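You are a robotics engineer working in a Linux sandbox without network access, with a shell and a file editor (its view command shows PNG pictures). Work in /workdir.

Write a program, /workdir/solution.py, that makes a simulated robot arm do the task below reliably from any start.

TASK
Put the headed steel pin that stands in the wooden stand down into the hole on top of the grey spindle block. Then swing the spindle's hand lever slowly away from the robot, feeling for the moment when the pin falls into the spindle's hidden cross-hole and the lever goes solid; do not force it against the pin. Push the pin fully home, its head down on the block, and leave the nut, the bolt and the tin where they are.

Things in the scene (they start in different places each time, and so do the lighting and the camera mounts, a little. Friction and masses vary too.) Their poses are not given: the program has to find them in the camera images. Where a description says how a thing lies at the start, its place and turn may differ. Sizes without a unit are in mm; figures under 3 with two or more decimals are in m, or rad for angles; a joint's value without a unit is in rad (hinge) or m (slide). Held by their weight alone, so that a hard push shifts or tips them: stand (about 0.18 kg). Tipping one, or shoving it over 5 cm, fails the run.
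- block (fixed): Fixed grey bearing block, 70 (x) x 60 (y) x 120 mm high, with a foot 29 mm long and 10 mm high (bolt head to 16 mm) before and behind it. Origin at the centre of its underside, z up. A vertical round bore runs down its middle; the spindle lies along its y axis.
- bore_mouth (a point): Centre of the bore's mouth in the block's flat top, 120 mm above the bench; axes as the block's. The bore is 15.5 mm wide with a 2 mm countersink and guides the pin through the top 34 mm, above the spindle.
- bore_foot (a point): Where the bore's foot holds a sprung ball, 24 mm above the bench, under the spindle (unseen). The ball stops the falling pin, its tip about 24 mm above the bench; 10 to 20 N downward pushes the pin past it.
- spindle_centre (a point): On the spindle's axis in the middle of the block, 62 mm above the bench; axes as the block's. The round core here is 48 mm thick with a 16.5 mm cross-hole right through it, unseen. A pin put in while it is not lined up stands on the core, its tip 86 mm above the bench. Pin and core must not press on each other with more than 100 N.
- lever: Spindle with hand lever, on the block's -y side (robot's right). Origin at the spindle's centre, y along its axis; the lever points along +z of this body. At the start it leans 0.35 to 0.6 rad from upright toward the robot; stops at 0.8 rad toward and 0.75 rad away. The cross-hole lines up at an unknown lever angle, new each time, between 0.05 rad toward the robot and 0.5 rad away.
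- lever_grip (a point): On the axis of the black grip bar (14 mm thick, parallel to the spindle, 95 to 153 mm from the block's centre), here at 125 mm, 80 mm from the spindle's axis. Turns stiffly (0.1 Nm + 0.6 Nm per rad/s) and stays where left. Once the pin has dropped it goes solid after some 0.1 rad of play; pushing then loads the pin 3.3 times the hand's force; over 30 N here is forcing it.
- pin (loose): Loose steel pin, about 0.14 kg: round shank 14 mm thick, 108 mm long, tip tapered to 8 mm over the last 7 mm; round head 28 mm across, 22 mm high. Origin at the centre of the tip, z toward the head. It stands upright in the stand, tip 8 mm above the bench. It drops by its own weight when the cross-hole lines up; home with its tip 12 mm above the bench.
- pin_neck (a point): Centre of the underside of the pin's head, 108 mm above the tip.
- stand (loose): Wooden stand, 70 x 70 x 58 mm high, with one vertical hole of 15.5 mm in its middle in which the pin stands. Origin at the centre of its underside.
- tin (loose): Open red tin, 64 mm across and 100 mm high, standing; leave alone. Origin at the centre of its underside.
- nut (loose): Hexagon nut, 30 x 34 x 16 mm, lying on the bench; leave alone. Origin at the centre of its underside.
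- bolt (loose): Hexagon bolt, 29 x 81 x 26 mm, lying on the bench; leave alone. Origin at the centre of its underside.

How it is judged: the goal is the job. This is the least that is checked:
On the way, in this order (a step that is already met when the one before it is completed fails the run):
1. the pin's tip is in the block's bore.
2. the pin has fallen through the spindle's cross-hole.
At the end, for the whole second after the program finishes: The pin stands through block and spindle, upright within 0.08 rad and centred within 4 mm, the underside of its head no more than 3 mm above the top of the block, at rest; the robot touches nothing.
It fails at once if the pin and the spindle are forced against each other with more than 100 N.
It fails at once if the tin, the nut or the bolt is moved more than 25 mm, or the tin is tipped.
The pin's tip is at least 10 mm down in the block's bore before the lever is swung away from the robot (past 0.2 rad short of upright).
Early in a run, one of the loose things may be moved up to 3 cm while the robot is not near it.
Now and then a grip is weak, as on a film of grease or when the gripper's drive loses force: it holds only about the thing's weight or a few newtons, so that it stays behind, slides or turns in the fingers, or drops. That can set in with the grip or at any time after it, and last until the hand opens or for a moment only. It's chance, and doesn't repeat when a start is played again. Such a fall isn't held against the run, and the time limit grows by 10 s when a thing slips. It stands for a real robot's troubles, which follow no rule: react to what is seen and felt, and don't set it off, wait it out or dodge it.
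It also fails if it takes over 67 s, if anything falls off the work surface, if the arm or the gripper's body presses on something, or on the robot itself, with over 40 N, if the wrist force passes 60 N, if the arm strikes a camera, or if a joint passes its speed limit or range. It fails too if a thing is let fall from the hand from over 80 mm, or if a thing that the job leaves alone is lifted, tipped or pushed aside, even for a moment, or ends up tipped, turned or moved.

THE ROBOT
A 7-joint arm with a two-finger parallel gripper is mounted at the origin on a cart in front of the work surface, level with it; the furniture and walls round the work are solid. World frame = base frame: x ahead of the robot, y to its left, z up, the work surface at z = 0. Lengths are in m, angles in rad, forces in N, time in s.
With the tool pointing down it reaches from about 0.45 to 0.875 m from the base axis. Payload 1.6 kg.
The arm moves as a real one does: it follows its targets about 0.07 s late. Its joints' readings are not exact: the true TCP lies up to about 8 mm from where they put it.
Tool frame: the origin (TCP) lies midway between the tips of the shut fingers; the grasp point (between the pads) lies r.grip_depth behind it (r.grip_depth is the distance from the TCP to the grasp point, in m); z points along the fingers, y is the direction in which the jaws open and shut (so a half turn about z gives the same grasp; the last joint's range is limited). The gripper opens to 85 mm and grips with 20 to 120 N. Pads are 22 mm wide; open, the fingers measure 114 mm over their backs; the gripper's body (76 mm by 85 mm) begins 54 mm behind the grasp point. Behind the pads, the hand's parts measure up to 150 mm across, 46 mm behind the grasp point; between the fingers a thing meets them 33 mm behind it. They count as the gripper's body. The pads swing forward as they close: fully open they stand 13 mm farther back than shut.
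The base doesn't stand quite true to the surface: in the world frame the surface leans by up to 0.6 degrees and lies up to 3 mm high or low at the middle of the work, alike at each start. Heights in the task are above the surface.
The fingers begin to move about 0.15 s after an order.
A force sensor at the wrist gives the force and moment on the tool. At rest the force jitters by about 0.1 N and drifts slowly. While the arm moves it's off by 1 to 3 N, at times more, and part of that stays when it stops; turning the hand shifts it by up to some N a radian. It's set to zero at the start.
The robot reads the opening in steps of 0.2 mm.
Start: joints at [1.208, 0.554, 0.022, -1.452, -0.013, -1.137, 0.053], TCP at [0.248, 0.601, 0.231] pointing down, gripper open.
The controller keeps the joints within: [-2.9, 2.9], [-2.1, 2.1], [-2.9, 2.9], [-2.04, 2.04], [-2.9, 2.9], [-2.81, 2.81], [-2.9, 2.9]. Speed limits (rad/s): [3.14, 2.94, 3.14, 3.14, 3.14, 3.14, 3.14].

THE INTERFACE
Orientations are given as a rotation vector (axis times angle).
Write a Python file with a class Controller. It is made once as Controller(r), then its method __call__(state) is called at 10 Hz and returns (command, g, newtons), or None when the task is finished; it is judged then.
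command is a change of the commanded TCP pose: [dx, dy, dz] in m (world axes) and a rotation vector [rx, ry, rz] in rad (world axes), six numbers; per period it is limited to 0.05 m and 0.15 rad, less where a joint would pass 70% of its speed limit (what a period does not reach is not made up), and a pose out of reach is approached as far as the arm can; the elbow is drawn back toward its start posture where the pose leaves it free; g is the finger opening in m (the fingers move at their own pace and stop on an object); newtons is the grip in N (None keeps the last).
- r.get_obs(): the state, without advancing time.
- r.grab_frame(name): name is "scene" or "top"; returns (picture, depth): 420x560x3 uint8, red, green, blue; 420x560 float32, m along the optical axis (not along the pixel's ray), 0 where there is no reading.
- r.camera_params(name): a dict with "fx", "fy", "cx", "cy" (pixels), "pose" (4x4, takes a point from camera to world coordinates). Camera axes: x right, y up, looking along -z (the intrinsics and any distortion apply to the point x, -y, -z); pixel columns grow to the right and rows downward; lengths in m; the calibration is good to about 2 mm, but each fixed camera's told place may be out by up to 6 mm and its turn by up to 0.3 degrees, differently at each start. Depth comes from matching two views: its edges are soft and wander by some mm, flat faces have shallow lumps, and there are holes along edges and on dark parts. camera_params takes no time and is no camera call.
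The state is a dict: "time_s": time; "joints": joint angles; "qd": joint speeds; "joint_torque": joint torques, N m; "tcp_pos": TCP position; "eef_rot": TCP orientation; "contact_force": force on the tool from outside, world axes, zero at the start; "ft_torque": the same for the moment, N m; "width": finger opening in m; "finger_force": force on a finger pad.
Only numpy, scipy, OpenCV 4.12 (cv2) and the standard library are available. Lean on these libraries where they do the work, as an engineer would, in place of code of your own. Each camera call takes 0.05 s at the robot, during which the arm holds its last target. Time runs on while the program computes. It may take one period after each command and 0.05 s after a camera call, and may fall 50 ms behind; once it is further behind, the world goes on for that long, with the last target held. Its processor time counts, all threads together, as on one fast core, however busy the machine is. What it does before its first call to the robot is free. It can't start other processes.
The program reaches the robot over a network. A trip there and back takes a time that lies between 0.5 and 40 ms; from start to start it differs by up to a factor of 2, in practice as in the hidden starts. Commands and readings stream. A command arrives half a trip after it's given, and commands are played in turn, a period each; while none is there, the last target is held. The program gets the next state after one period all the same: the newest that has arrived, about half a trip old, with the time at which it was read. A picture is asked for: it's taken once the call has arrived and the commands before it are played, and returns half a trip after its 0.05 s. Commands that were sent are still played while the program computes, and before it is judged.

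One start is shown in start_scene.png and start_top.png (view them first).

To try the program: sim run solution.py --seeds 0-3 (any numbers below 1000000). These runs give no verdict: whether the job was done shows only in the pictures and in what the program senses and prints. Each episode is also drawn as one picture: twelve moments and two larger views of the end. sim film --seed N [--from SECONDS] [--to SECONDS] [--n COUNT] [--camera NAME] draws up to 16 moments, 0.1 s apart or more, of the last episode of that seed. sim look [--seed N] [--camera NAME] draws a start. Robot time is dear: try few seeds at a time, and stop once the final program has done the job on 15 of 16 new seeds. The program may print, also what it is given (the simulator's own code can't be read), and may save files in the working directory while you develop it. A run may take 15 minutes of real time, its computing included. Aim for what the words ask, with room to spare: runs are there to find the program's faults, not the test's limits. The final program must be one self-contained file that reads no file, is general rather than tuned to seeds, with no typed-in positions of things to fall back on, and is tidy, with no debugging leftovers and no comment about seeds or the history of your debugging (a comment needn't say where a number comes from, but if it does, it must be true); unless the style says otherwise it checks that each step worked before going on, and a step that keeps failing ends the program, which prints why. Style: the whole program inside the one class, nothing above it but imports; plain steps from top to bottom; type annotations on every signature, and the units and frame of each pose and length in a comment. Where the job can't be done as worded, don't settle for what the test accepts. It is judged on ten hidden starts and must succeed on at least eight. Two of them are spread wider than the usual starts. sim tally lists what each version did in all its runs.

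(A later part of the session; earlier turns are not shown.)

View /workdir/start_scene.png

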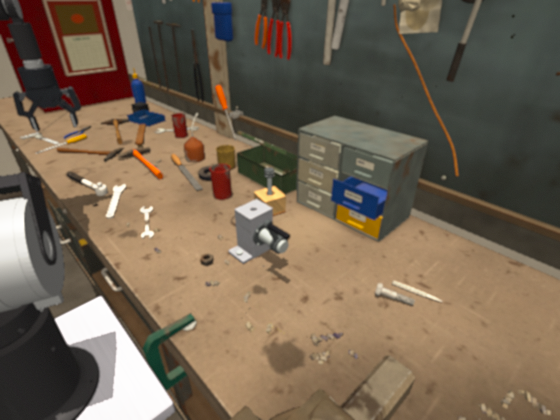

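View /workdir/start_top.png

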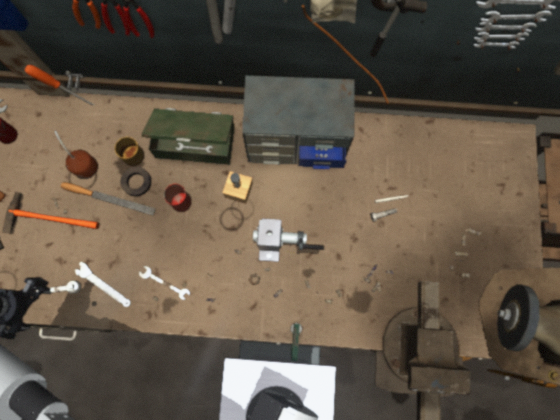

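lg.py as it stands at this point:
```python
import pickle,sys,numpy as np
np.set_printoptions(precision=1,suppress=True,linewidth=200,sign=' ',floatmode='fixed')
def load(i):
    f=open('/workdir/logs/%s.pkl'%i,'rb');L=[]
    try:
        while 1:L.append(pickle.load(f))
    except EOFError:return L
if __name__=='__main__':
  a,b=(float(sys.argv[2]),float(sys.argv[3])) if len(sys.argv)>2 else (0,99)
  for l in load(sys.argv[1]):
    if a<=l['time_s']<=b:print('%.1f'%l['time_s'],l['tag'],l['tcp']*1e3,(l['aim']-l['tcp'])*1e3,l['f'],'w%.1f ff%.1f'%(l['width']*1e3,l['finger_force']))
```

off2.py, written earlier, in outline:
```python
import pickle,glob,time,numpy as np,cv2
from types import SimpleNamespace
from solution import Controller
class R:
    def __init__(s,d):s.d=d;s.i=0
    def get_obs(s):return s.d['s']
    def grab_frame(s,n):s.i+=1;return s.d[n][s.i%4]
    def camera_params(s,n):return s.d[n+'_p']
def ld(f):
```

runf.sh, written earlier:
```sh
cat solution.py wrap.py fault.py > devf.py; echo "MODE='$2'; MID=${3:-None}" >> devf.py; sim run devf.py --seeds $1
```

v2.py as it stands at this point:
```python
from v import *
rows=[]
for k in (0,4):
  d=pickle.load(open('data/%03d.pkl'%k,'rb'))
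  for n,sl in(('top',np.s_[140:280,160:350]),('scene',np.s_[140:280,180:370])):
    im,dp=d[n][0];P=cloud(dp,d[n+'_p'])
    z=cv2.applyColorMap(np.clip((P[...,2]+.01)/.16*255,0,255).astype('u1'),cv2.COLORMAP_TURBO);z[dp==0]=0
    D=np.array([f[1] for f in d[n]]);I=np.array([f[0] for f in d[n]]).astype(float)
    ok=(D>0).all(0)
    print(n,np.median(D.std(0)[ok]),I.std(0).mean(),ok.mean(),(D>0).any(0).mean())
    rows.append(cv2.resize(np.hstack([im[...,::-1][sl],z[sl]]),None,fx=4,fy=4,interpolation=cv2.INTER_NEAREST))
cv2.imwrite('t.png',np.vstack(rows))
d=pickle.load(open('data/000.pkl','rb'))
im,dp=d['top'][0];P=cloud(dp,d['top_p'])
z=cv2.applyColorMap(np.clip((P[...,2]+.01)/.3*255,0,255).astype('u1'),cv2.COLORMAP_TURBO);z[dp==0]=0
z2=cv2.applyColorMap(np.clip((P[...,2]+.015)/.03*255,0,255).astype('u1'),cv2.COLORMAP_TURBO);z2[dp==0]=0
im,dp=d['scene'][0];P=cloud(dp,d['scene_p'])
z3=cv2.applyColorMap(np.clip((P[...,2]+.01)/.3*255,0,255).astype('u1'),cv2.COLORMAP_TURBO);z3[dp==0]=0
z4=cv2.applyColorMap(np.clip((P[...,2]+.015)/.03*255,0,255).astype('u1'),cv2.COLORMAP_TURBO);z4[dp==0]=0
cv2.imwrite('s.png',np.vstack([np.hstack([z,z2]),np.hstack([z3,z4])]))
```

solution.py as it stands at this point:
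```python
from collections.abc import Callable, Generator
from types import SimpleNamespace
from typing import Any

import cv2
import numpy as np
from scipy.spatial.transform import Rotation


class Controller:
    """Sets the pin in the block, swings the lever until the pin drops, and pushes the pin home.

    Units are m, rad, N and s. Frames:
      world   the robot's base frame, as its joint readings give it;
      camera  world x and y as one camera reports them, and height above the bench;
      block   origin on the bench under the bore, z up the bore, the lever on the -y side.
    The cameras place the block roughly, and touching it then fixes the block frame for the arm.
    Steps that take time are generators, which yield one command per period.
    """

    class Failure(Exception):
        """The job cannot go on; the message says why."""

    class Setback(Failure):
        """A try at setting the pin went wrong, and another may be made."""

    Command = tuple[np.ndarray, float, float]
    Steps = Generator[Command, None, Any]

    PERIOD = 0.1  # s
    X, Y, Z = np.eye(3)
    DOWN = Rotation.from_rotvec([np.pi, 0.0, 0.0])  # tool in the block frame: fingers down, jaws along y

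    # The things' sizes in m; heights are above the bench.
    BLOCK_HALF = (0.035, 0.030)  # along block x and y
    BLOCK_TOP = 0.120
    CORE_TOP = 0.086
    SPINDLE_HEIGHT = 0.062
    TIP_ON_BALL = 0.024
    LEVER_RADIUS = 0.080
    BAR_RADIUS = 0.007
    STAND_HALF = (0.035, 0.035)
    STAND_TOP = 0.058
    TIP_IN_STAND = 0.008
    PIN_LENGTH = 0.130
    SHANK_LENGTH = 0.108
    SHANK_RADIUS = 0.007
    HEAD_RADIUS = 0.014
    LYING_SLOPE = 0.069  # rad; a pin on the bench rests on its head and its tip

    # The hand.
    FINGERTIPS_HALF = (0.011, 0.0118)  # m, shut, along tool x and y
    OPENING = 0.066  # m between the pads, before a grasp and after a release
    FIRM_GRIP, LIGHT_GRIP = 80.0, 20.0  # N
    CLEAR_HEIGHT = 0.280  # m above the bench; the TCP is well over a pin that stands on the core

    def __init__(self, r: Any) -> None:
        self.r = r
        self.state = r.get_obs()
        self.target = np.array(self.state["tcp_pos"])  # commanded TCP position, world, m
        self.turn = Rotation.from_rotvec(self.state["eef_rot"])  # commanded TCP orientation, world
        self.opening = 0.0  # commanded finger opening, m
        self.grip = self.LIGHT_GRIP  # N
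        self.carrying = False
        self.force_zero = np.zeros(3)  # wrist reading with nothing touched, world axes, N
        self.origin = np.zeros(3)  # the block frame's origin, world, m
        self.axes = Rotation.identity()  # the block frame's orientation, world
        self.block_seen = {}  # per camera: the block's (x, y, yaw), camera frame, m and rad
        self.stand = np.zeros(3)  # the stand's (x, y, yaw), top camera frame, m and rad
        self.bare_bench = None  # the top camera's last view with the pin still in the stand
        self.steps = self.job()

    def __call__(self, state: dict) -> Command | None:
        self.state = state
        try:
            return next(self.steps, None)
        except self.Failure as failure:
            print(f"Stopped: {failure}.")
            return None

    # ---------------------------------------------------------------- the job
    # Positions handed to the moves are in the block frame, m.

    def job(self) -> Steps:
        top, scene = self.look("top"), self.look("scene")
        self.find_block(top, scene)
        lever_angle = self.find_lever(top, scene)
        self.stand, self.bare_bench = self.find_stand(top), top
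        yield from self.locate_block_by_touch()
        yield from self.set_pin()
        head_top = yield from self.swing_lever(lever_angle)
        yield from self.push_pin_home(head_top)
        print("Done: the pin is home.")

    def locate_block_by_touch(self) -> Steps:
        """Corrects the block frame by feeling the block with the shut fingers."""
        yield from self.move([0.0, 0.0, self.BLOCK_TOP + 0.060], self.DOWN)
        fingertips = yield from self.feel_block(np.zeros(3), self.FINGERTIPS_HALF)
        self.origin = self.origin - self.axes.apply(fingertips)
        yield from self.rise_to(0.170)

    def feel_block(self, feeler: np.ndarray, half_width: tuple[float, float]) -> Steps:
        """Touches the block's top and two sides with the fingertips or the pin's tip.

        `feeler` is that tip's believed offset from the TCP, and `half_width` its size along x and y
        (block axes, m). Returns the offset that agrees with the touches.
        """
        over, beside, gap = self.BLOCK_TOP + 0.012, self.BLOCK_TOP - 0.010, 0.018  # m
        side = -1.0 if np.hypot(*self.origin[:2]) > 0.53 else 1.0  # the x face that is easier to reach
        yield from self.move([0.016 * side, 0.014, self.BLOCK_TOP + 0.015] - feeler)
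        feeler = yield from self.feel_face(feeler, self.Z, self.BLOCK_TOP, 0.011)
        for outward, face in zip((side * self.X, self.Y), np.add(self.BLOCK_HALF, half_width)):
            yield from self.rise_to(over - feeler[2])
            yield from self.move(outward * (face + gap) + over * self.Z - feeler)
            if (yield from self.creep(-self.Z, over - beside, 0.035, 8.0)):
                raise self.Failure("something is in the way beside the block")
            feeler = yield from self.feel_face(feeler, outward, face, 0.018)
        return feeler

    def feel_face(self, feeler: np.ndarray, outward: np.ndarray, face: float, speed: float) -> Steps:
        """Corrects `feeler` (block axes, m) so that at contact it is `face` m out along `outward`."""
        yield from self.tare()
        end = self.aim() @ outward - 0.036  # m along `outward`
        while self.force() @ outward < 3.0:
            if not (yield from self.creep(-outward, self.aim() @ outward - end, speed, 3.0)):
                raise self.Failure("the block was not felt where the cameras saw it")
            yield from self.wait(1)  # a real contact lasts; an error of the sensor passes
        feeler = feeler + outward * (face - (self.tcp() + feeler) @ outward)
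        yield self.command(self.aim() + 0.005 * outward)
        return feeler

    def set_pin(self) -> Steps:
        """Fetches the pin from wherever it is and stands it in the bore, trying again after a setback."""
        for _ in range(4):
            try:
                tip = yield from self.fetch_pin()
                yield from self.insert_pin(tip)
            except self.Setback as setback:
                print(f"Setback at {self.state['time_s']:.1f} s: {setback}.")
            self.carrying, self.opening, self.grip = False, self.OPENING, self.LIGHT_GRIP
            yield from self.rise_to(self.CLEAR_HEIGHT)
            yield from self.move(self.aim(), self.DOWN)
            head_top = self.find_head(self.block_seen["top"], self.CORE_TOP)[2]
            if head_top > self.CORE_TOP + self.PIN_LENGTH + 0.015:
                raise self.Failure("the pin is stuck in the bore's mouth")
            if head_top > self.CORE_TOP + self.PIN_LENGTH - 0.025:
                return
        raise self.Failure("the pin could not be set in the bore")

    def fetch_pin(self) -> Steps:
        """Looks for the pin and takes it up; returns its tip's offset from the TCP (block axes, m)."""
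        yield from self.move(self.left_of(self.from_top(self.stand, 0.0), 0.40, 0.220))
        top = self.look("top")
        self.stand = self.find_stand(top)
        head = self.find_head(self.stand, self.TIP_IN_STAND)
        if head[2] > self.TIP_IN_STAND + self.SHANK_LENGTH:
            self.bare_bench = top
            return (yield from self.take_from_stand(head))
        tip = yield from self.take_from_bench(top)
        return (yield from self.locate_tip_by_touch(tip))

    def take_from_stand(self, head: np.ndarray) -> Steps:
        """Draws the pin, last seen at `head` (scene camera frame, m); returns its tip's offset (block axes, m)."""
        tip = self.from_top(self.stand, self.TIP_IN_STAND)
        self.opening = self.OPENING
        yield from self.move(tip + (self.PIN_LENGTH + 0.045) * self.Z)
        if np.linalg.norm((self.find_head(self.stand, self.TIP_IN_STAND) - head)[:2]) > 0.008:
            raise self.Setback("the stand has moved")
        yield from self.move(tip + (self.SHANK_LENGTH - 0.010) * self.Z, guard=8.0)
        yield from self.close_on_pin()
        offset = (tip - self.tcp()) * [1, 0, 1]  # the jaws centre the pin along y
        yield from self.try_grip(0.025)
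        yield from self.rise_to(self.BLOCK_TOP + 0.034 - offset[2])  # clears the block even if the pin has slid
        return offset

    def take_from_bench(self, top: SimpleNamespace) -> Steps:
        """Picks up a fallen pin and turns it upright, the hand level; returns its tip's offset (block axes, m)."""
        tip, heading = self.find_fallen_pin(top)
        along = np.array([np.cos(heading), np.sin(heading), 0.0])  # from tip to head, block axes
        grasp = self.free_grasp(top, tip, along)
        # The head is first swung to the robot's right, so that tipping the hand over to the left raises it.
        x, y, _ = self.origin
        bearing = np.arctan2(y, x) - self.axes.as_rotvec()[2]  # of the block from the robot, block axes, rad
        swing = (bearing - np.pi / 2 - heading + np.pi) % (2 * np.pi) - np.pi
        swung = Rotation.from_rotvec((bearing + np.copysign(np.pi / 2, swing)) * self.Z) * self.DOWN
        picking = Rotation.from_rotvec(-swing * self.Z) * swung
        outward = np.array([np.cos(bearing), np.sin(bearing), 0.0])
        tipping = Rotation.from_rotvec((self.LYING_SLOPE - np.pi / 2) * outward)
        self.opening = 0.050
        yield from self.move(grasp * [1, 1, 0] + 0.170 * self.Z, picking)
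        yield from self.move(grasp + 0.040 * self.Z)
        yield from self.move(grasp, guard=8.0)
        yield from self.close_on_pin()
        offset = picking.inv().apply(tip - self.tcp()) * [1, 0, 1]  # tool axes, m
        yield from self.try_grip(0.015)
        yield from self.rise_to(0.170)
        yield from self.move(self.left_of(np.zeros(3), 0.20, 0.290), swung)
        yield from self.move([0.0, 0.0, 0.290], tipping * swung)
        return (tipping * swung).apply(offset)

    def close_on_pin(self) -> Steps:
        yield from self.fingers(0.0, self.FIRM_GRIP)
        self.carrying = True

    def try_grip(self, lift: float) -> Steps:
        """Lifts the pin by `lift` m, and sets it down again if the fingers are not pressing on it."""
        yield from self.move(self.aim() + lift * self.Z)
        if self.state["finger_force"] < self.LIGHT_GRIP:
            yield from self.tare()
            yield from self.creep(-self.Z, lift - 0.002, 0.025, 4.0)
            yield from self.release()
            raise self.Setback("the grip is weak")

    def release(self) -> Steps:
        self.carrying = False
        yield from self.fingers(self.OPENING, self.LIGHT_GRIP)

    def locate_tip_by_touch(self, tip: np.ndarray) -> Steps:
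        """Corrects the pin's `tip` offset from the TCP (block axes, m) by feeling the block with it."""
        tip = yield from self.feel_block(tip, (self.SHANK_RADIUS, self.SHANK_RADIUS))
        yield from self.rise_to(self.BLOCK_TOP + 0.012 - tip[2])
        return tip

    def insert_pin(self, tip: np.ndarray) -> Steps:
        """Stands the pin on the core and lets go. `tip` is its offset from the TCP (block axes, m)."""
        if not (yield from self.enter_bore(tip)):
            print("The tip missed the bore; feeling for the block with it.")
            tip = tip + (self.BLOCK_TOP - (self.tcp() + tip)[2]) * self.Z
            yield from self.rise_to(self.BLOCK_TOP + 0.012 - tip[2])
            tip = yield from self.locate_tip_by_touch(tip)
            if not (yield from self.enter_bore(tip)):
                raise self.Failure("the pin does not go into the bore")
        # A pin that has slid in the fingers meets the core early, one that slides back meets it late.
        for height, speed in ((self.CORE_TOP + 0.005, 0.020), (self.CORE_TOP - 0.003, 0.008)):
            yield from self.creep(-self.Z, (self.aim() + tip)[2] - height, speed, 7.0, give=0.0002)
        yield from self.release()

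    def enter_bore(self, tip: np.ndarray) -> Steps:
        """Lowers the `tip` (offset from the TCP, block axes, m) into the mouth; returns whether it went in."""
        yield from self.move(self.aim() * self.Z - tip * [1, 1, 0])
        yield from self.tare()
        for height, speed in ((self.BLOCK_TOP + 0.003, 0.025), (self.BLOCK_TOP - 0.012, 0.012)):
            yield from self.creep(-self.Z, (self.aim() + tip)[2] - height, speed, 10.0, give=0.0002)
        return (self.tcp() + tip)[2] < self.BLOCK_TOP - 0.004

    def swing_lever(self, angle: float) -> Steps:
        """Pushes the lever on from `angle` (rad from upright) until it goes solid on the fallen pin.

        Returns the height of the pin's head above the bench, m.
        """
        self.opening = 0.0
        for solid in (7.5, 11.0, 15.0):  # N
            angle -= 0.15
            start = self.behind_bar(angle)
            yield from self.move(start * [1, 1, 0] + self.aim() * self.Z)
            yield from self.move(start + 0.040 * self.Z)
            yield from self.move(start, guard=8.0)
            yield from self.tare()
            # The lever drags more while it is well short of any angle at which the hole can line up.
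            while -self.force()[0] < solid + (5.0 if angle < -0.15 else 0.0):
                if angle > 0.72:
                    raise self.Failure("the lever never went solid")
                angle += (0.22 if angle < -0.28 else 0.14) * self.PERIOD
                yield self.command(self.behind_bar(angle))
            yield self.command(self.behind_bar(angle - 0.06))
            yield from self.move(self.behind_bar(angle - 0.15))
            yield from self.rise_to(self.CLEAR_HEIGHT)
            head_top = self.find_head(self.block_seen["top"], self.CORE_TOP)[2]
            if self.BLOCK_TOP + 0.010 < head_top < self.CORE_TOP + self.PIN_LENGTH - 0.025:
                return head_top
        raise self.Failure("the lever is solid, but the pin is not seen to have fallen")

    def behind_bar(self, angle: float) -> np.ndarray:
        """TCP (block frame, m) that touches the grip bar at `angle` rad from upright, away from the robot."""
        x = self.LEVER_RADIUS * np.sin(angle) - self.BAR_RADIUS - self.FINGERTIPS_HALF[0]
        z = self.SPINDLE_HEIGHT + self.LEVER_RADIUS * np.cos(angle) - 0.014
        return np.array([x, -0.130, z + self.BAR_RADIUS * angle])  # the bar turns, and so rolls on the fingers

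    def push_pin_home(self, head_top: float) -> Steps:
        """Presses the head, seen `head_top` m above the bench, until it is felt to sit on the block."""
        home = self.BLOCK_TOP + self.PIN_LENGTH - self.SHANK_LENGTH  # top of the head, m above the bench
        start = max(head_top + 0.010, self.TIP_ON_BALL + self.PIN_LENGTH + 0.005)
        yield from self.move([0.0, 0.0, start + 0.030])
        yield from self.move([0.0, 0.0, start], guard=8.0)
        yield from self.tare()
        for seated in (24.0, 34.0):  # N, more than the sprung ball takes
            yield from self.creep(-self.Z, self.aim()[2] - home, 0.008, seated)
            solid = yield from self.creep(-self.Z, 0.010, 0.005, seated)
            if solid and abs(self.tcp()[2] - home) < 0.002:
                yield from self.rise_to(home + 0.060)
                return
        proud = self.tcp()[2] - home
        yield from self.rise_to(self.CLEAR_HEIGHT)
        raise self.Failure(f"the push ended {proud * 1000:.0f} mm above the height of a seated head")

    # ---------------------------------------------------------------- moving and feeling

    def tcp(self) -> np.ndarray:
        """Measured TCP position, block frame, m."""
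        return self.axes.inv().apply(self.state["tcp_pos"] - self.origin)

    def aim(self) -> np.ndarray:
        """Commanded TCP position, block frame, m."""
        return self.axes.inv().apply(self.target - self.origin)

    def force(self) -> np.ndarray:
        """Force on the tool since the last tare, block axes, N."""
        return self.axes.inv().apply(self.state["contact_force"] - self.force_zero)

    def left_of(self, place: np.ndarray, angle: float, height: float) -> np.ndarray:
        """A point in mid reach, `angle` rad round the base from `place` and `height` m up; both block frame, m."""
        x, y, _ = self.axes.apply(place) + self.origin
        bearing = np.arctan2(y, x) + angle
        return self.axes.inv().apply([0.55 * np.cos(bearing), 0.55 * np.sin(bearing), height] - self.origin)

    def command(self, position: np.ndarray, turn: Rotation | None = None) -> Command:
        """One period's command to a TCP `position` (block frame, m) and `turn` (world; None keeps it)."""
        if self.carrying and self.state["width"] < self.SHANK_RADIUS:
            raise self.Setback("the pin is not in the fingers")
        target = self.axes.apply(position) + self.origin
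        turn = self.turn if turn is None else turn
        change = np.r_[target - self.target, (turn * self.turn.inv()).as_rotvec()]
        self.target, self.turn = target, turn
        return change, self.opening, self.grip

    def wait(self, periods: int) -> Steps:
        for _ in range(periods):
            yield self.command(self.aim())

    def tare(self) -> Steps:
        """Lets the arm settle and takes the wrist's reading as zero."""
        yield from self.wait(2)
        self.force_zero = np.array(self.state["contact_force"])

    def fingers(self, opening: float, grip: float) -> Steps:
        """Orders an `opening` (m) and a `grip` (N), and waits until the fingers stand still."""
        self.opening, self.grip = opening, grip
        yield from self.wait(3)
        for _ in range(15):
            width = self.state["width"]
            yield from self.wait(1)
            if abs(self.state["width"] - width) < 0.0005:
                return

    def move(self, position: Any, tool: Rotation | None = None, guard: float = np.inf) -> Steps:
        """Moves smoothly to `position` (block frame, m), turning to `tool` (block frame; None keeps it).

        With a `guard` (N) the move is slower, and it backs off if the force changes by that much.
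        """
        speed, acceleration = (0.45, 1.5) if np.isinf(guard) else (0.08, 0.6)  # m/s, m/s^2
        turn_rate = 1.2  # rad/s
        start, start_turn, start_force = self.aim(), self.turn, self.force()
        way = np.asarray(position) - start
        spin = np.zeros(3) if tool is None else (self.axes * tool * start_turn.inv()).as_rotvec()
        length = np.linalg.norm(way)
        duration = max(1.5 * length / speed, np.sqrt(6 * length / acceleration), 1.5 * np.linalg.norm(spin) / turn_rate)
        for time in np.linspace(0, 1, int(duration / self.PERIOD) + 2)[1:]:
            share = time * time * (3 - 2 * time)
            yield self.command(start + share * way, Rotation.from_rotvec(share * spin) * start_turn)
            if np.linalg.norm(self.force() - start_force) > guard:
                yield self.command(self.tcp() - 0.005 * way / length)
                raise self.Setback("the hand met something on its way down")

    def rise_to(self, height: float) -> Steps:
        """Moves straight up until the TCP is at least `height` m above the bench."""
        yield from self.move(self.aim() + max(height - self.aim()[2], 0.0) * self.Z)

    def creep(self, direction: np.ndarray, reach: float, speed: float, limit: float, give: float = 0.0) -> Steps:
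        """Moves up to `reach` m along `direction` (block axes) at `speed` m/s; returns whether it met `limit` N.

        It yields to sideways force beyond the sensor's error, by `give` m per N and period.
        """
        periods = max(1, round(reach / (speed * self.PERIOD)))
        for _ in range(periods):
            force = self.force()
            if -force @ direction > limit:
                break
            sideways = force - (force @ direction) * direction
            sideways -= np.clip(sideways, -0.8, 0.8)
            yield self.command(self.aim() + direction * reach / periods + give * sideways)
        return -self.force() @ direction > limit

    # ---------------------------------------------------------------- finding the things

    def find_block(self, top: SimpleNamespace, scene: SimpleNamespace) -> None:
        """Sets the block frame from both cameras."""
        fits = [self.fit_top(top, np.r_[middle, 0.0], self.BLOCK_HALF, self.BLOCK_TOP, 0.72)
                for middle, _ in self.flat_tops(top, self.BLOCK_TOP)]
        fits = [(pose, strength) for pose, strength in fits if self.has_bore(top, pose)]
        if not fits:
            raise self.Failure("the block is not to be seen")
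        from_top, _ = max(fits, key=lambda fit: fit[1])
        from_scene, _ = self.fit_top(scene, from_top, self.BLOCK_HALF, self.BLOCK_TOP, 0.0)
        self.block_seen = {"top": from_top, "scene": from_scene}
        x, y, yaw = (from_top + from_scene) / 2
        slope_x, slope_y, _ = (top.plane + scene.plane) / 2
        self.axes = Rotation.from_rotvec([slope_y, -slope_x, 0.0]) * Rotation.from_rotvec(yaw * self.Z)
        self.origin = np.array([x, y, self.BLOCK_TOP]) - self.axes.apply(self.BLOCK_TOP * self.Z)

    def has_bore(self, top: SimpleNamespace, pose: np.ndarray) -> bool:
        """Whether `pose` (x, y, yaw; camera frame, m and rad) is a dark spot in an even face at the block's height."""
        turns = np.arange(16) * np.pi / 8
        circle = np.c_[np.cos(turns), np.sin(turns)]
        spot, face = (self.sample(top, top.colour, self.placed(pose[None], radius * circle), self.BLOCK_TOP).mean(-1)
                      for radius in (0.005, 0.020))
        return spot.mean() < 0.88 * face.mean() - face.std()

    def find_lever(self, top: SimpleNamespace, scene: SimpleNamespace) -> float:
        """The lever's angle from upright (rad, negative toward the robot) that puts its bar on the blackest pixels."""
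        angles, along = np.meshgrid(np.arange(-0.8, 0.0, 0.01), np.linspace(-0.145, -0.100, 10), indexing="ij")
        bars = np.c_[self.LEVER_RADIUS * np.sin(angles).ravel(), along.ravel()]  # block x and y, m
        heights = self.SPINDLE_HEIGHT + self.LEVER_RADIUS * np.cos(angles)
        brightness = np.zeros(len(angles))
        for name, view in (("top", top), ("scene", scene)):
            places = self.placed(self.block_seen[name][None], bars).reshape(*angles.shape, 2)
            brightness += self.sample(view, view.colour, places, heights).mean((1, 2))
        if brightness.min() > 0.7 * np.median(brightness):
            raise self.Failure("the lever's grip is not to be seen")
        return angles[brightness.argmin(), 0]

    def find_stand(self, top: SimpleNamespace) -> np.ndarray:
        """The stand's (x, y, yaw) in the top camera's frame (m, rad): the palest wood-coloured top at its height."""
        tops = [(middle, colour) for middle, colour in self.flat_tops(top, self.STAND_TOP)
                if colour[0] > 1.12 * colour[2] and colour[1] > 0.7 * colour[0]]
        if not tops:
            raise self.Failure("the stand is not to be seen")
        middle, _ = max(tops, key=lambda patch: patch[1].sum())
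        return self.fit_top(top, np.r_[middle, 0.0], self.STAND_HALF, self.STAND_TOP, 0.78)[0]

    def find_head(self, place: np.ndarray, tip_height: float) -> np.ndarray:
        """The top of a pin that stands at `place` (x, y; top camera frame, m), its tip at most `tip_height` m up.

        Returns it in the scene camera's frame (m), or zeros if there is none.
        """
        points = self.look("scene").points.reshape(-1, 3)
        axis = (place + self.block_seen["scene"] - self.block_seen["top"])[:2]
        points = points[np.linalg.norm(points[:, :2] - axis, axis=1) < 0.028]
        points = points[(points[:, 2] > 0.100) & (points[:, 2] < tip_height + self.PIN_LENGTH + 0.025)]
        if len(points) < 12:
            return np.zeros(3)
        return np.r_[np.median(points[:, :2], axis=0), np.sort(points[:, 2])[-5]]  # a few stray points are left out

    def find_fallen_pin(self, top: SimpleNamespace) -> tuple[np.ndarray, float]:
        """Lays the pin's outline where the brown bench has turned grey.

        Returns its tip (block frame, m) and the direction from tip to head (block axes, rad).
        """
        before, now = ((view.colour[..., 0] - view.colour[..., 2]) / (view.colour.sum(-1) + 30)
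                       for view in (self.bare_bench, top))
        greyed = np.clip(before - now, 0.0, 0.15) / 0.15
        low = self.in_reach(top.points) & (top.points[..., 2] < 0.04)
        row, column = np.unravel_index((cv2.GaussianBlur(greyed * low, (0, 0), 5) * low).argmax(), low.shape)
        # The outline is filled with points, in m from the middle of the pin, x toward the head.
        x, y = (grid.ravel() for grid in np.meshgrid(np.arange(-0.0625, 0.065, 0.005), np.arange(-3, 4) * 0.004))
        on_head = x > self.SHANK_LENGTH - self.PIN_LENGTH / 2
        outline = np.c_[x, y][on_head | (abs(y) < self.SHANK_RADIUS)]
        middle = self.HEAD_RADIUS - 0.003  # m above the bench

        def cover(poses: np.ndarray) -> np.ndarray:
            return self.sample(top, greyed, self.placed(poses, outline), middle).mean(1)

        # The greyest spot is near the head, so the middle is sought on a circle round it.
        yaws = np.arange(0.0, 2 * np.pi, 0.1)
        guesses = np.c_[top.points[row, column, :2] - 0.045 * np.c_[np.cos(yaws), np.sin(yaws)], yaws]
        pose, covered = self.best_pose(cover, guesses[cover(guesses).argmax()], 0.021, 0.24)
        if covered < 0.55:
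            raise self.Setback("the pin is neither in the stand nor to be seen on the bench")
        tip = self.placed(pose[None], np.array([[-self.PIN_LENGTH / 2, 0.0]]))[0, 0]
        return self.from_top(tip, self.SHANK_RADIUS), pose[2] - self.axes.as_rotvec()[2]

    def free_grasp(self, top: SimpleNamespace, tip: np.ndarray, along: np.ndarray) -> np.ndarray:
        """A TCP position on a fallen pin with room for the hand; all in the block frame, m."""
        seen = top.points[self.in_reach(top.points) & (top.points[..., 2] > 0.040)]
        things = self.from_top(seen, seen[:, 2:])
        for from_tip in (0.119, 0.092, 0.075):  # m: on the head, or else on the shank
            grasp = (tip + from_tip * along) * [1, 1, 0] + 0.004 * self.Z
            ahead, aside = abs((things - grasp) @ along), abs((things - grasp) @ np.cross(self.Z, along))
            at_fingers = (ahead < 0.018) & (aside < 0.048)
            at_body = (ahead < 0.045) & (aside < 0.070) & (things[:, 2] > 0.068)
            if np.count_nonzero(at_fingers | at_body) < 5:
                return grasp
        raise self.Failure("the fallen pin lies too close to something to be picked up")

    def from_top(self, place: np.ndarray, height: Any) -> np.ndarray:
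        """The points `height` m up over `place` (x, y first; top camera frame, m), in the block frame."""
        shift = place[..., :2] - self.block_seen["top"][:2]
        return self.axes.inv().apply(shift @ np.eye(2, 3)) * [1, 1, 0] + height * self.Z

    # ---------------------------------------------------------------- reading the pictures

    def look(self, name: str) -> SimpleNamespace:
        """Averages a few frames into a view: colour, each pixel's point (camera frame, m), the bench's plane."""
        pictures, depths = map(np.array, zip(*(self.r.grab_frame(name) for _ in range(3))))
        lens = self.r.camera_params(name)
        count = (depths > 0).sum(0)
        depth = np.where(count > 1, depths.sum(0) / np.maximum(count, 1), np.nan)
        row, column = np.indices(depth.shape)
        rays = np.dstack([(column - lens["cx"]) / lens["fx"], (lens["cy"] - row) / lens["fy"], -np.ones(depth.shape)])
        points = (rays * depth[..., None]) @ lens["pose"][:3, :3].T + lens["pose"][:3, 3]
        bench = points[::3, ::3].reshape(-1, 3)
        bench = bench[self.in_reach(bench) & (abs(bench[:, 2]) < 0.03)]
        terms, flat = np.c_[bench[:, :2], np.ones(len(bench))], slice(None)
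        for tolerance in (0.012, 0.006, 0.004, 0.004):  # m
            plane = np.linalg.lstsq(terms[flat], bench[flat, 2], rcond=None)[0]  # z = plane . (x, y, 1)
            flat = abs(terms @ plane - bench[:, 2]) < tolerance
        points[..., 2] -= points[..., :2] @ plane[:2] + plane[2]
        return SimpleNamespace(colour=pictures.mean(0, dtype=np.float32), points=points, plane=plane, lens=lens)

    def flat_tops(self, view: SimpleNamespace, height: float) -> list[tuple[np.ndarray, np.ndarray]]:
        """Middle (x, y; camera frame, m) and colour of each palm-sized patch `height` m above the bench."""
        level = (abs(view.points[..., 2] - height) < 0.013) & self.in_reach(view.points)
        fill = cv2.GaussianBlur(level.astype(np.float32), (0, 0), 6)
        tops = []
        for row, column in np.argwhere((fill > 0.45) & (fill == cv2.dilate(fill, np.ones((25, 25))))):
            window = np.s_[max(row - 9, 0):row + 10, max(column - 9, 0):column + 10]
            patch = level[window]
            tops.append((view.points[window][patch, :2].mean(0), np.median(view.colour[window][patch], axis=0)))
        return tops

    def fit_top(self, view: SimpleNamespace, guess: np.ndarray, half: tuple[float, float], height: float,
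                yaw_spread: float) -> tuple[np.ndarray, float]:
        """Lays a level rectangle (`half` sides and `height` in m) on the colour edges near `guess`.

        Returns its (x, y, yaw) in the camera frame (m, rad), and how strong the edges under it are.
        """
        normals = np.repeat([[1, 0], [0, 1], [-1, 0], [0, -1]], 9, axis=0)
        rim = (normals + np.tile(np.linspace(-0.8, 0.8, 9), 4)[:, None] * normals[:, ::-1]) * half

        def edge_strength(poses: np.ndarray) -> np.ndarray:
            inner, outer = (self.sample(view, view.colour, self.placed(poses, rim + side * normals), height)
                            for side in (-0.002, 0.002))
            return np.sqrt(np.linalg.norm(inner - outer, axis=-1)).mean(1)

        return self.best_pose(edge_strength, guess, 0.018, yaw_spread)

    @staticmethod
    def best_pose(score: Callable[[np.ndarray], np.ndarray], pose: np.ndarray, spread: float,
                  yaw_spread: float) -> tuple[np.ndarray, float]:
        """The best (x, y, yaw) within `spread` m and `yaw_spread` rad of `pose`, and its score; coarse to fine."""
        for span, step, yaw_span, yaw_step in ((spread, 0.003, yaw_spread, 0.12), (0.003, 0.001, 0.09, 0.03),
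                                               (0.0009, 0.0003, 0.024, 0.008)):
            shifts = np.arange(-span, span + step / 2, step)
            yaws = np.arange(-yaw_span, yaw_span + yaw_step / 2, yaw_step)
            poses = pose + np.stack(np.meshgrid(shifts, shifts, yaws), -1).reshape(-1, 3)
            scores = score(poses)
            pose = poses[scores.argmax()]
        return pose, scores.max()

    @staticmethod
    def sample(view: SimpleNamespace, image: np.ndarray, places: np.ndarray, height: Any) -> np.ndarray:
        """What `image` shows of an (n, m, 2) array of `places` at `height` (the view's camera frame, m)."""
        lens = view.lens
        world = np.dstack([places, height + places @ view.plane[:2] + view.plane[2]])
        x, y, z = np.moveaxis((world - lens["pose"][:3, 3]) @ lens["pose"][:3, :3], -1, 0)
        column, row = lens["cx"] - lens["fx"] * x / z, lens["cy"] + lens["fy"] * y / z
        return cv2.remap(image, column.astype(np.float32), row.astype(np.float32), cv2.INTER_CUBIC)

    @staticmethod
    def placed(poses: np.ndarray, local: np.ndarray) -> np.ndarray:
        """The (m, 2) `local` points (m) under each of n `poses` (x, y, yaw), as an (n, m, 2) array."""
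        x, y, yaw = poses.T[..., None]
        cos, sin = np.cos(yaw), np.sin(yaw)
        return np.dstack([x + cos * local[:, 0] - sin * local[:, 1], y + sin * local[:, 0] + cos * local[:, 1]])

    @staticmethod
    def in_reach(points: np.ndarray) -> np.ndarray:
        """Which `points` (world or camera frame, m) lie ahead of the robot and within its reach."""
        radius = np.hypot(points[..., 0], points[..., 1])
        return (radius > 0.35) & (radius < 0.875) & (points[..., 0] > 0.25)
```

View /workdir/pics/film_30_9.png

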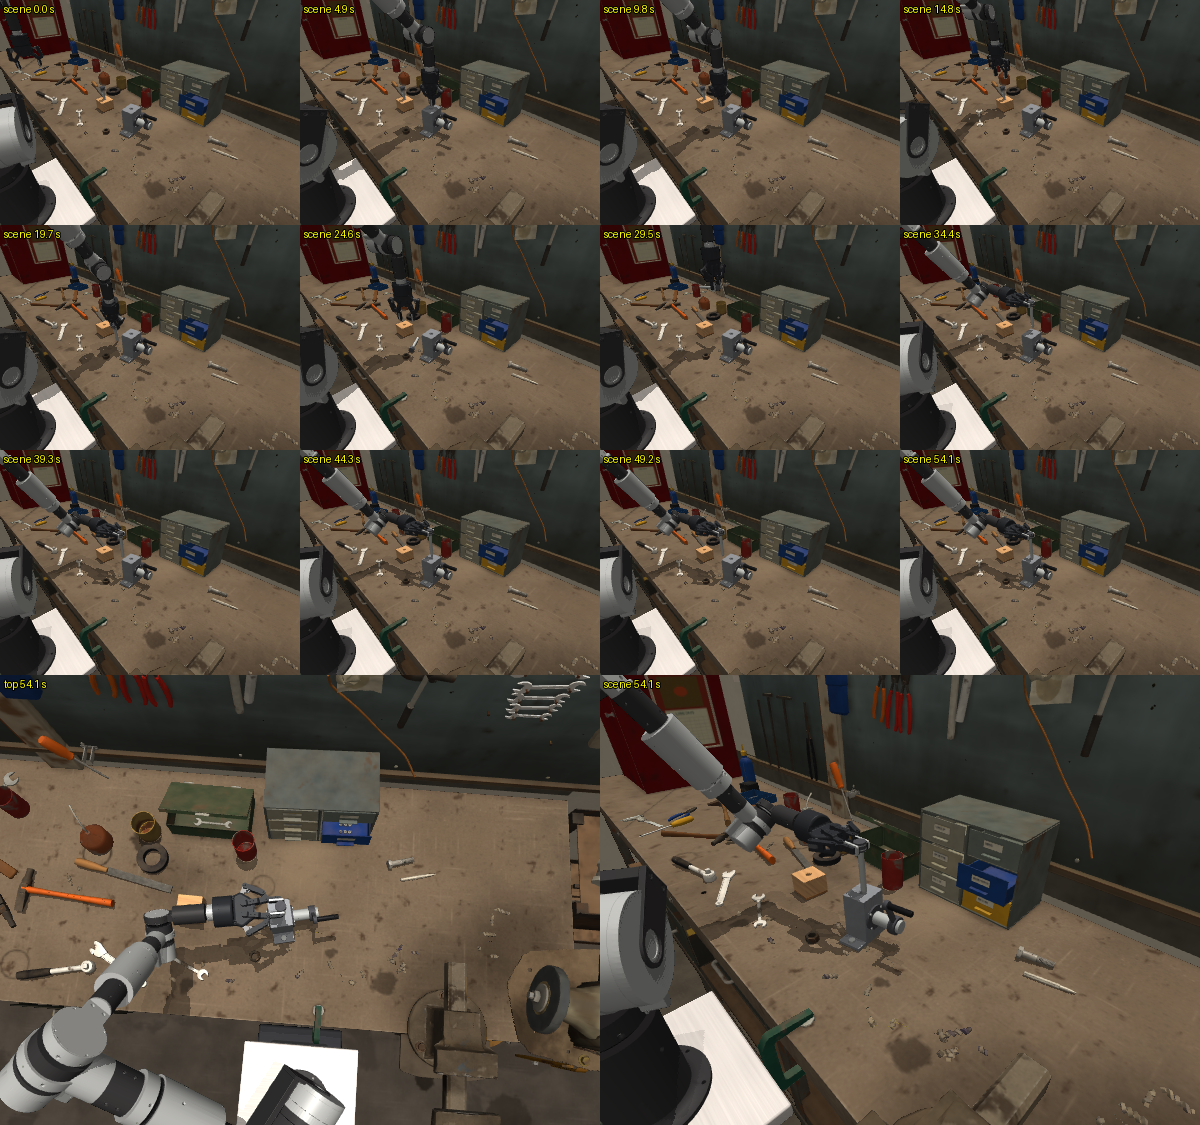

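```bash
cd /workdir; python3 - <<'E'
s=open('solution.py').read()
i=s.index('    def feel_face');j=s.index('    def set_pin')
s=s[:i]+'''    def feel_face(self, feeler: np.ndarray, outward: np.ndarray, face: float, speed: float) -> Steps:
        """Approaches a face at `speed` m/s; corrects `feeler` so that it meets it `face` m out along `outward`."""
        yield from self.tare()
        firm = 3.0  # N
        end = self.aim() @ outward - 0.036  # m along `outward`
        forces, places = [0.0], [self.tcp() @ outward]  # N and m along `outward`
        while min(forces[-2:]) < firm:  # a real contact lasts; an error of the sensor passes
            if self.aim() @ outward < end:
                raise self.Failure("the block was not felt where the cameras saw it")
            step = speed * self.PERIOD if forces[-1] < firm else 0.0
            yield self.command(self.aim() - step * outward)
            forces.append(self.force() @ outward)
            places.append(self.tcp() @ outward)
        # A held pin springs aside by several mm, so the contact is traced back to zero force.
        pressed = np.array([(force, place) for force, place in zip(forces[-5:], places[-5:]) if force > 1.0])
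        softness = np.clip(-np.polyfit(*pressed.T, 1)[0], 0.0, 0.0013)  # m/N
        contact = np.mean(pressed @ [softness, 1.0])
        yield self.command(self.aim() + 0.006 * outward)
        return feeler + outward * (face - contact - feeler @ outward)

'''+s[j:]
open('solution.py','w').write(s)
E
bash runf.sh 4-5 miss; bash runf.sh 9 drop "[-0.01,0.10,0]";  bash runf.sh 0 drop "[-0.03,0.072,0]"
```

```text
seed 4: ran (27.76 s, 0.18 s of it while the program computed)
  peaks (forces smoothed over 0.04 s; joint_speed as a share of its limit): {'wrist_N': 19.69, 'joint_speed': 0.28}
  printed:
    id 845c52
    felt [-1.6 -3.2  1.1]
    head [0.4304 0.3273 0.137 ]
    head [0.4291 0.3284 0.137 ]
    spoil 0.26315230345252516
    The tip missed the bore; feeling for the block with it.
    Stopped: the block was not felt where the cameras saw it.
seed 5: ran (66.23 s, 0.59 s of it while the program computed)
  peaks (forces smoothed over 0.04 s; joint_speed as a share of its limit): {'wrist_N': 30.04, 'joint_speed': 0.59}
  printed:
    id b01b7a
    felt [ 2.1 -3.9  1.5]
    head [0.6051 0.2687 0.1357]
    head [0.6065 0.2698 0.1336]
    spoil 2.6421507844100702
    release at [ 10.8  -4.7 210.9] [-0.4  1.  20.9]
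    head [0.5073 0.0427 0.122 ]
    head [0. 0. 0.]
    grasp at 0.119 [-0.157  0.136  0.007] [ 0.65 -0.76  0.  ]
    felt [-0.9  1.9  4.4]
    release at [ -1.3 -11.8 200.4] [0.1 0.3 9.7]
    head [0.5022 0.0382 0.2147]
    head [0.5008 0.0346 0.1524]
    Done: the pin is home.
seed 4 drawn, picture: /workdir/pics/film_32_4.png
seed 5 drawn, picture: /workdir/pics/film_32_5.png
2 run
seed 9: ran (24.44 s, 0.4 s of it while the program computed)
  peaks (forces smoothed over 0.04 s; joint_speed as a share of its limit): {'wrist_N': 32.17, 'joint_speed': 0.34}
  printed:
    id dc759e
    felt [ 6.1 -2.1  1.1]
    head [0.5021 0.3474 0.1352]
    head [0.5019 0.3466 0.1362]
    lay 3.752474839862746 [-0.01  0.1   0.  ]
    Setback at 20.3 s: harness drop.
    head [0.4931 0.0877 0.1246]
    head [0. 0. 0.]
    Stopped: the fallen pin lies too close to something to be picked up.
seed 9 drawn, picture: /workdir/pics/film_33_9.png
1 run
seed 0: stopped at 18.53 s: the force at the wrist passed 60 N (18.53 s, 0.3 s of it while the program computed)
  peaks (forces smoothed over 0.04 s; joint_speed as a share of its limit): {'wrist_N': 60.43, 'joint_speed': 0.24}
  printed:
    id f00cc5
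    felt [  1.9 -10.    2.3]
    head [0.5594 0.1905 0.1323]
    head [0.5591 0.1907 0.1323]
    lay 2.315114388996198 [-0.03   0.072  0.   ]
seed 0 drawn, picture: /workdir/pics/film_34_0.png
1 run
```

```bash
cd /workdir; python3 lg.py b01b7a 18.6 22 | sed 's/set_pin.insert_pin.insert_pin.//;s/locate_tip_by_touch.feel_block.//'; python3 lg.py 845c52 25.9 28| cut -c1-5,60-; ls logs/dc759e*top*; python3 - <<'E'
import numpy as np,cv2
from off2 import *
import glob
c=Controller(R(pickle.load(open('data/000.pkl','rb'))))
fs=sorted(glob.glob('logs/dc759e*top.npz'))
c.find_block(ld(fs[0]),ld('logs/dc759e_02_scene.npz'));c.bare_bench=ld(fs[1]);T=ld(fs[2])
tip,h=c.find_fallen_pin(T);al=np.array([np.cos(h),np.sin(h),0]);print(tip,al)
seen=T.points[c.in_reach(T.points)&(T.points[...,2]>.04)];th=c.from_top(seen,seen[:,2:])
for f in(.119,.092,.075):
    g=tip+f*al;a,b=abs((th-g)@al),abs((th-g)@np.cross(c.Z,al));m=((a<.018)&(b<.048))|((a<.045)&(b<.07)&(th[:,2]>.068));print(g,m.sum(),np.c_[a,b,th[:,2]][m][:5])
cv2.imwrite('t.png',cv2.resize(T.colour[150:290,150:320,::-1],None,fx=5,fy=5,interpolation=cv2.INTER_CUBIC))
E
```

View /workdir/t.png

```text
18.6 enter_bore/tare/wait [  9.2  -5.2 253.8] [ 0.0  0.4 -1.2] [-0.3 -0.2 -1.8] w26.7 ff49.3
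18.7 enter_bore/creep [  9.4  -5.1 253.8] [-0.1  0.4 -3.8] [ 0.0  0.0  0.0] w26.7 ff49.3
18.8 enter_bore/creep [  9.9  -5.1 253.1] [-0.6  0.3 -5.7] [ 0.2 -0.0  0.3] w26.7 ff49.3
18.9 enter_bore/creep [  9.8  -4.6 250.2] [-0.5 -0.2 -5.3] [ 0.4 -0.0  0.0] w26.7 ff49.3
19.0 enter_bore/creep [  9.7  -4.2 247.2] [-0.4 -0.6 -4.9] [-0.0 -0.0 -0.1] w26.7 ff49.3
19.1 enter_bore/creep [  9.8  -3.9 244.5] [-0.5 -0.9 -4.8] [ 0.0 -0.1  0.0] w26.7 ff49.3
19.2 enter_bore/creep [  9.8  -3.8 242.0] [-0.5 -0.9 -4.8] [ 0.3  0.2  0.1] w26.7 ff49.3
19.3 enter_bore/creep [  9.7  -4.0 239.4] [-0.5 -0.7 -4.9] [ 0.2 -0.2 -0.3] w26.7 ff49.3
19.4 enter_bore/creep [  9.7  -4.2 236.9] [-0.4 -0.6 -4.9] [ 0.3 -0.4  0.3] w26.7 ff49.3
19.5 enter_bore/creep [  9.7  -4.3 234.3] [-0.4 -0.5 -4.9] [ 0.5 -0.5 -0.0] w26.7 ff49.3
19.6 enter_bore/creep [  9.6  -4.4 231.7] [-0.4 -0.4 -4.9] [ 0.6 -0.0  0.0] w26.7 ff49.3
19.7 enter_bore/creep [  9.6  -4.4 229.1] [-0.4 -0.4 -4.9] [ 0.5 -0.3  0.3] w26.7 ff49.3
19.8 enter_bore/creep [  9.6  -4.4 226.5] [-0.4 -0.4 -4.9] [ 0.1 -0.2  0.0] w26.7 ff49.3
19.9 enter_bore/creep [  9.6  -4.4 224.0] [-0.4 -0.4 -3.5] [ 0.3 -0.6 -0.1] w26.7 ff49.3
20.0 enter_bore/creep [  9.5  -4.4 221.8] [-0.3 -0.4 -2.4] [ 0.1 -0.4 -0.2] w26.7 ff49.3
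20.1 enter_bore/creep [  9.6  -4.4 220.7] [-0.4 -0.4 -2.5] [ 0.1 -0.2 -0.1] w26.7 ff49.3
20.2 enter_bore/creep [  9.7  -4.4 219.8] [-0.4 -0.4 -2.7] [ 0.0 -0.1 -0.2] w26.7 ff49.3
20.3 enter_bore/creep [ 10.1  -4.5 219.1] [-0.8 -0.3 -3.2] [-0.1  0.2  6.2] w26.7 ff50.1
20.4 enter_bore/creep [ 10.4  -4.6 218.3] [-1.2 -0.2 -3.6] [ 0.0  0.3  6.7] w26.7 ff51.1
20.5 enter_bore/creep [ 10.4  -4.6 217.1] [-1.1 -0.2 -3.6] [ 0.3  0.1  6.8] w26.7 ff50.4
20.6 enter_bore/creep [ 10.4  -4.6 215.9] [-1.1 -0.2 -3.5] [ 0.1 -0.1  6.5] w26.7 ff49.4
20.7 enter_bore/creep [ 10.4  -4.6 214.8] [-1.1 -0.2 -3.5] [ 0.1 -0.4  6.6] w26.7 ff49.4
20.8 enter_bore/creep [ 10.3  -4.6 213.6] [-1.1 -0.2 -3.5] [ 0.2  0.0  6.5] w26.7 ff49.4
20.9 enter_bore/creep [ 10.3  -4.6 212.4] [-1.1 -0.2 -3.5] [ 0.2 -0.0  6.7] w26.7 ff49.4
21.0 enter_bore/creep [ 10.2  -4.5 211.1] [-0.9 -0.2 -3.3] [ 0.0 -0.2  6.2] w26.7 ff48.2
21.1 release/release/fingers/wait [ 10.8  -4.7 210.9] [-1.5 -0.1 -3.1] [-0.4  1.0 20.9] w26.3 ff77.9
21.2 release/release/fingers/wait [ 11.2  -4.8 210.8] [-1.9 -0.0 -3.1] [-0.5  1.2 22.7] w26.3 ff78.0
21.3 release/release/fingers/wait [ 10.7  -4.6 210.1] [-1.4 -0.1 -2.3] [ 1.0 -0.4  2.4] w32.1 ff0.0
21.4 release/release/fingers/wait [  9.4  -4.3 208.4] [-0.1 -0.5 -0.6] [ 0.4 -0.3  1.3] w46.9 ff0.0
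21.5 release/release/fingers/wait [  9.3  -4.3 208.1] [-0.1 -0.5 -0.3] [ 0.5 -0.2  1.4] w61.6 ff0.0
21.6 release/release/fingers/wait [  9.3  -4.3 208.1] [-0.1 -0.5 -0.3] [ 0.3 -0.2  1.5] w66.0 ff0.0
21.7 set_pin/rise_to/move [  9.3  -4.3 208.1] [-0.1 -0.5  5.0] [ 0.4 -0.2  1.3] w66.0 ff0.0
21.8 set_pin/rise_to/move [  8.8  -4.1 208.9] [ 0.5 -0.7 17.6] [ 0.5 -0.2  0.8] w66.0 ff0.0
21.9 set_pin/rise_to/move [  8.4  -3.7 216.7] [ 0.9 -1.1 27.2] [ 0.3 -0.5  0.6] w66.0 ff0.0
26.0 _block/feel_block/feel_face [-42.9  -2.1 210.4] [ 2.5 -0.5 -0.8] [ 0.3 -0.3  0.2] w26.0 ff78.6
26.1 _block/feel_block/feel_face [-41.1  -2.1 210.4] [ 2.5 -0.5 -0.8] [ 0.2 -0.1 -0.1] w26.0 ff78.6
26.2 _block/feel_block/feel_face [-39.3  -2.1 210.4] [ 2.5 -0.5 -0.8] [ 0.3  0.2  0.3] w26.0 ff78.6
26.3 _block/feel_block/feel_face [-37.7  -2.2 210.4] [ 2.7 -0.4 -0.8] [-0.5 -0.3  0.1] w26.0 ff78.6
26.4 _block/feel_block/feel_face [-36.4  -2.2 210.2] [ 3.2 -0.4 -0.6] [-2.2 -0.0  0.1] w26.0 ff78.7
26.5  w26.0 ff78.7
logs/dc759e_01_top.npz
logs/dc759e_03_top.npz
logs/dc759e_07_top.npz
[0.0633 0.1501 0.007 ] [-0.8779 -0.4789  0.    ]
[-0.0412  0.0931  0.007 ] 19 [[0.0223 0.0699 0.0687]
 [0.0214 0.0657 0.0703]
 [0.0195 0.068  0.0709]
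 [0.016  0.0699 0.0793]
 [0.0192 0.064  0.069 ]]
[-0.0175  0.106   0.007 ] 19 [[0.0047 0.0699 0.0687]
 [0.0056 0.0657 0.0703]
 [0.0075 0.068  0.0709]
 [0.011  0.0699 0.0793]
 [0.0078 0.064  0.069 ]]
[-0.0025  0.1142  0.007 ] 16 [[0.0217 0.0699 0.0687]
 [0.0226 0.0657 0.0703]
 [0.0245 0.068  0.0709]
 [0.028  0.0699 0.0793]
 [0.0248 0.064  0.069 ]]
[ WARN:0@0.458] global loadsave.cpp:1063 imwrite_ Unsupported depth image for selected encoder is fallbacked to CV_8U.
```

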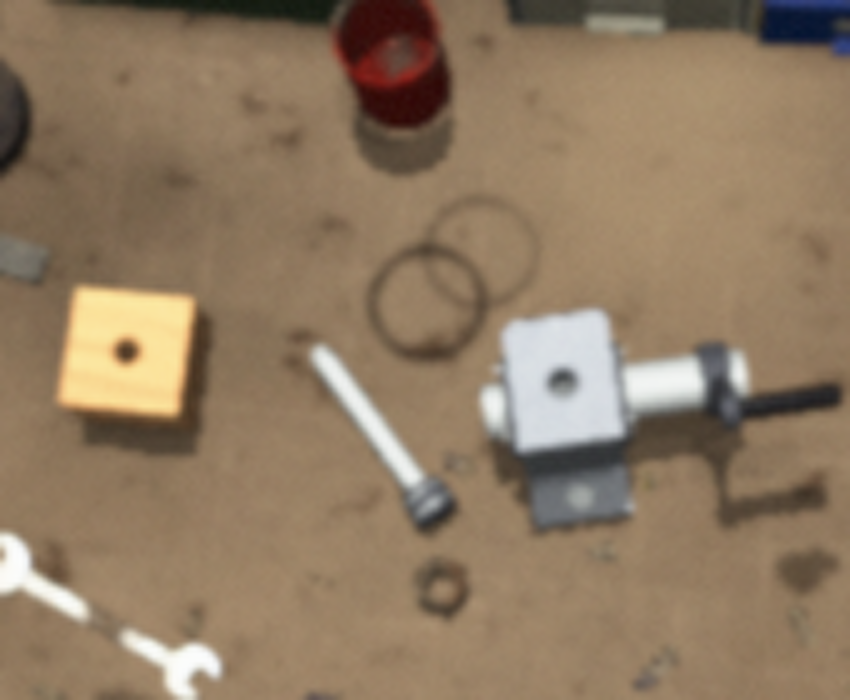

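```bash
cd /workdir; python3 - <<'E'
s=open('solution.py').read()
def r(a,b,n=1):
    global s
    assert s.count(a)==n,(a,s.count(a)); s=s.replace(a,b)
r('''        for height, speed in ((self.BLOCK_TOP + 0.003, 0.025), (self.BLOCK_TOP - 0.012, 0.012)):
            yield from self.creep(-self.Z, (self.aim() + tip)[2] - height, speed, 10.0, give=0.0002)
        return (self.tcp() + tip)[2] < self.BLOCK_TOP - 0.004
''','''        yield from self.creep(-self.Z, (self.aim() + tip)[2] - self.BLOCK_TOP - 0.003, 0.025, 10.0, give=0.0002)
        # Depth alone proves nothing, since a pin that stands on the block can slide up in a weak grip.
        entered = False
        while (self.aim() + tip)[2] > self.BLOCK_TOP - 0.016:
            if (yield from self.creep(-self.Z, 0.0012, 0.012, 10.0, give=0.0002)):
                break
            entered |= self.force()[2] < 2.2 and (self.tcp() + tip)[2] < self.BLOCK_TOP - 0.003
        return entered
''')
r('''            yield from self.rise_to(self.BLOCK_TOP + 0.012 - tip[2])
            tip = yield''','''            yield from self.rise_to(self.BLOCK_TOP + 0.030 - tip[2])
            tip = yield''')
r("self.aim() @ outward - 0.036","self.aim() @ outward - 0.045")
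r('''            at_body = (ahead < 0.045) & (aside < 0.070) & (things[:, 2] > 0.068)
            if np.count_nonzero(at_fingers | at_body) < 5:''','''            at_knuckles = (ahead < 0.020) & (aside < 0.066) & (things[:, 2] > 0.060)
            at_body = (ahead < 0.045) & (aside < 0.048) & (things[:, 2] > 0.070)
            if np.count_nonzero(at_fingers | at_knuckles | at_body) < 5:''')
open('solution.py','w').write(s)
E
bash runf.sh 4-5 miss; bash runf.sh 9 drop "[-0.01,0.10,0]"
```

```text
seed 4: ran (53.93 s, 0.34 s of it while the program computed)
  peaks (forces smoothed over 0.04 s; joint_speed as a share of its limit): {'wrist_N': 30.56, 'joint_speed': 0.28}
  printed:
    id 845c52
    felt [-1.6 -3.4  1.1]
    head [0.4298 0.329  0.1372]
    head [0.4299 0.328  0.1386]
    spoil 0.26315230345252516
    The tip missed the bore; feeling for the block with it.
    felt [-12.1  -5.7  -0.3]
    release at [  3.7   3.1 185.4] [-0.8 -0.7  8.6]
    head [0.5552 0.0961 0.2152]
    head [0.5538 0.0895 0.1513]
    Done: the pin is home.
seed 5: ran (51.68 s, 0.4 s of it while the program computed)
  peaks (forces smoothed over 0.04 s; joint_speed as a share of its limit): {'wrist_N': 28.08, 'joint_speed': 0.28}
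  printed:
    id b01b7a
    felt [ 2.1 -3.9  1.5]
    head [0.6044 0.2712 0.135 ]
    head [0.6048 0.2692 0.1353]
    spoil 2.6421507844100702
    The tip missed the bore; feeling for the block with it.
    felt [ 7.4 -4.  -0.2]
    release at [  2.8  -0.9 185.1] [-0.6  0.4 11.3]
    head [0.5023 0.0376 0.2142]
    head [0.5008 0.0349 0.1524]
    Done: the pin is home.
seed 4 drawn, picture: /workdir/pics/film_36_4.png
seed 5 drawn, picture: /workdir/pics/film_36_5.png
2 run
seed 9: ran (63.92 s, 0.37 s of it while the program computed)
  peaks (forces smoothed over 0.04 s; joint_speed as a share of its limit): {'wrist_N': 32.18, 'joint_speed': 0.42}
  printed:
    id dc759e
    felt [ 6.1 -2.1  1.1]
    head [0.5038 0.3505 0.1336]
    head [0.5029 0.3478 0.1366]
    lay 3.752474839862746 [-0.01  0.1   0.  ]
    Setback at 20.2 s: harness drop.
    head [0.4934 0.0873 0.124 ]
    head [0. 0. 0.]
    grasp at 0.119 [0.065 0.159 0.007] [-0.9  -0.44  0.  ]
    felt [3.3 1.6 4.8]
    release at [ -3.6 -11.9 199.3] [-0.2  0.5  9. ]
    head [0.4875 0.084  0.214 ]
    head [0.4871 0.0827 0.1541]
    Done: the pin is home.
seed 9 drawn, picture: /workdir/pics/film_37_9.png
1 run
```

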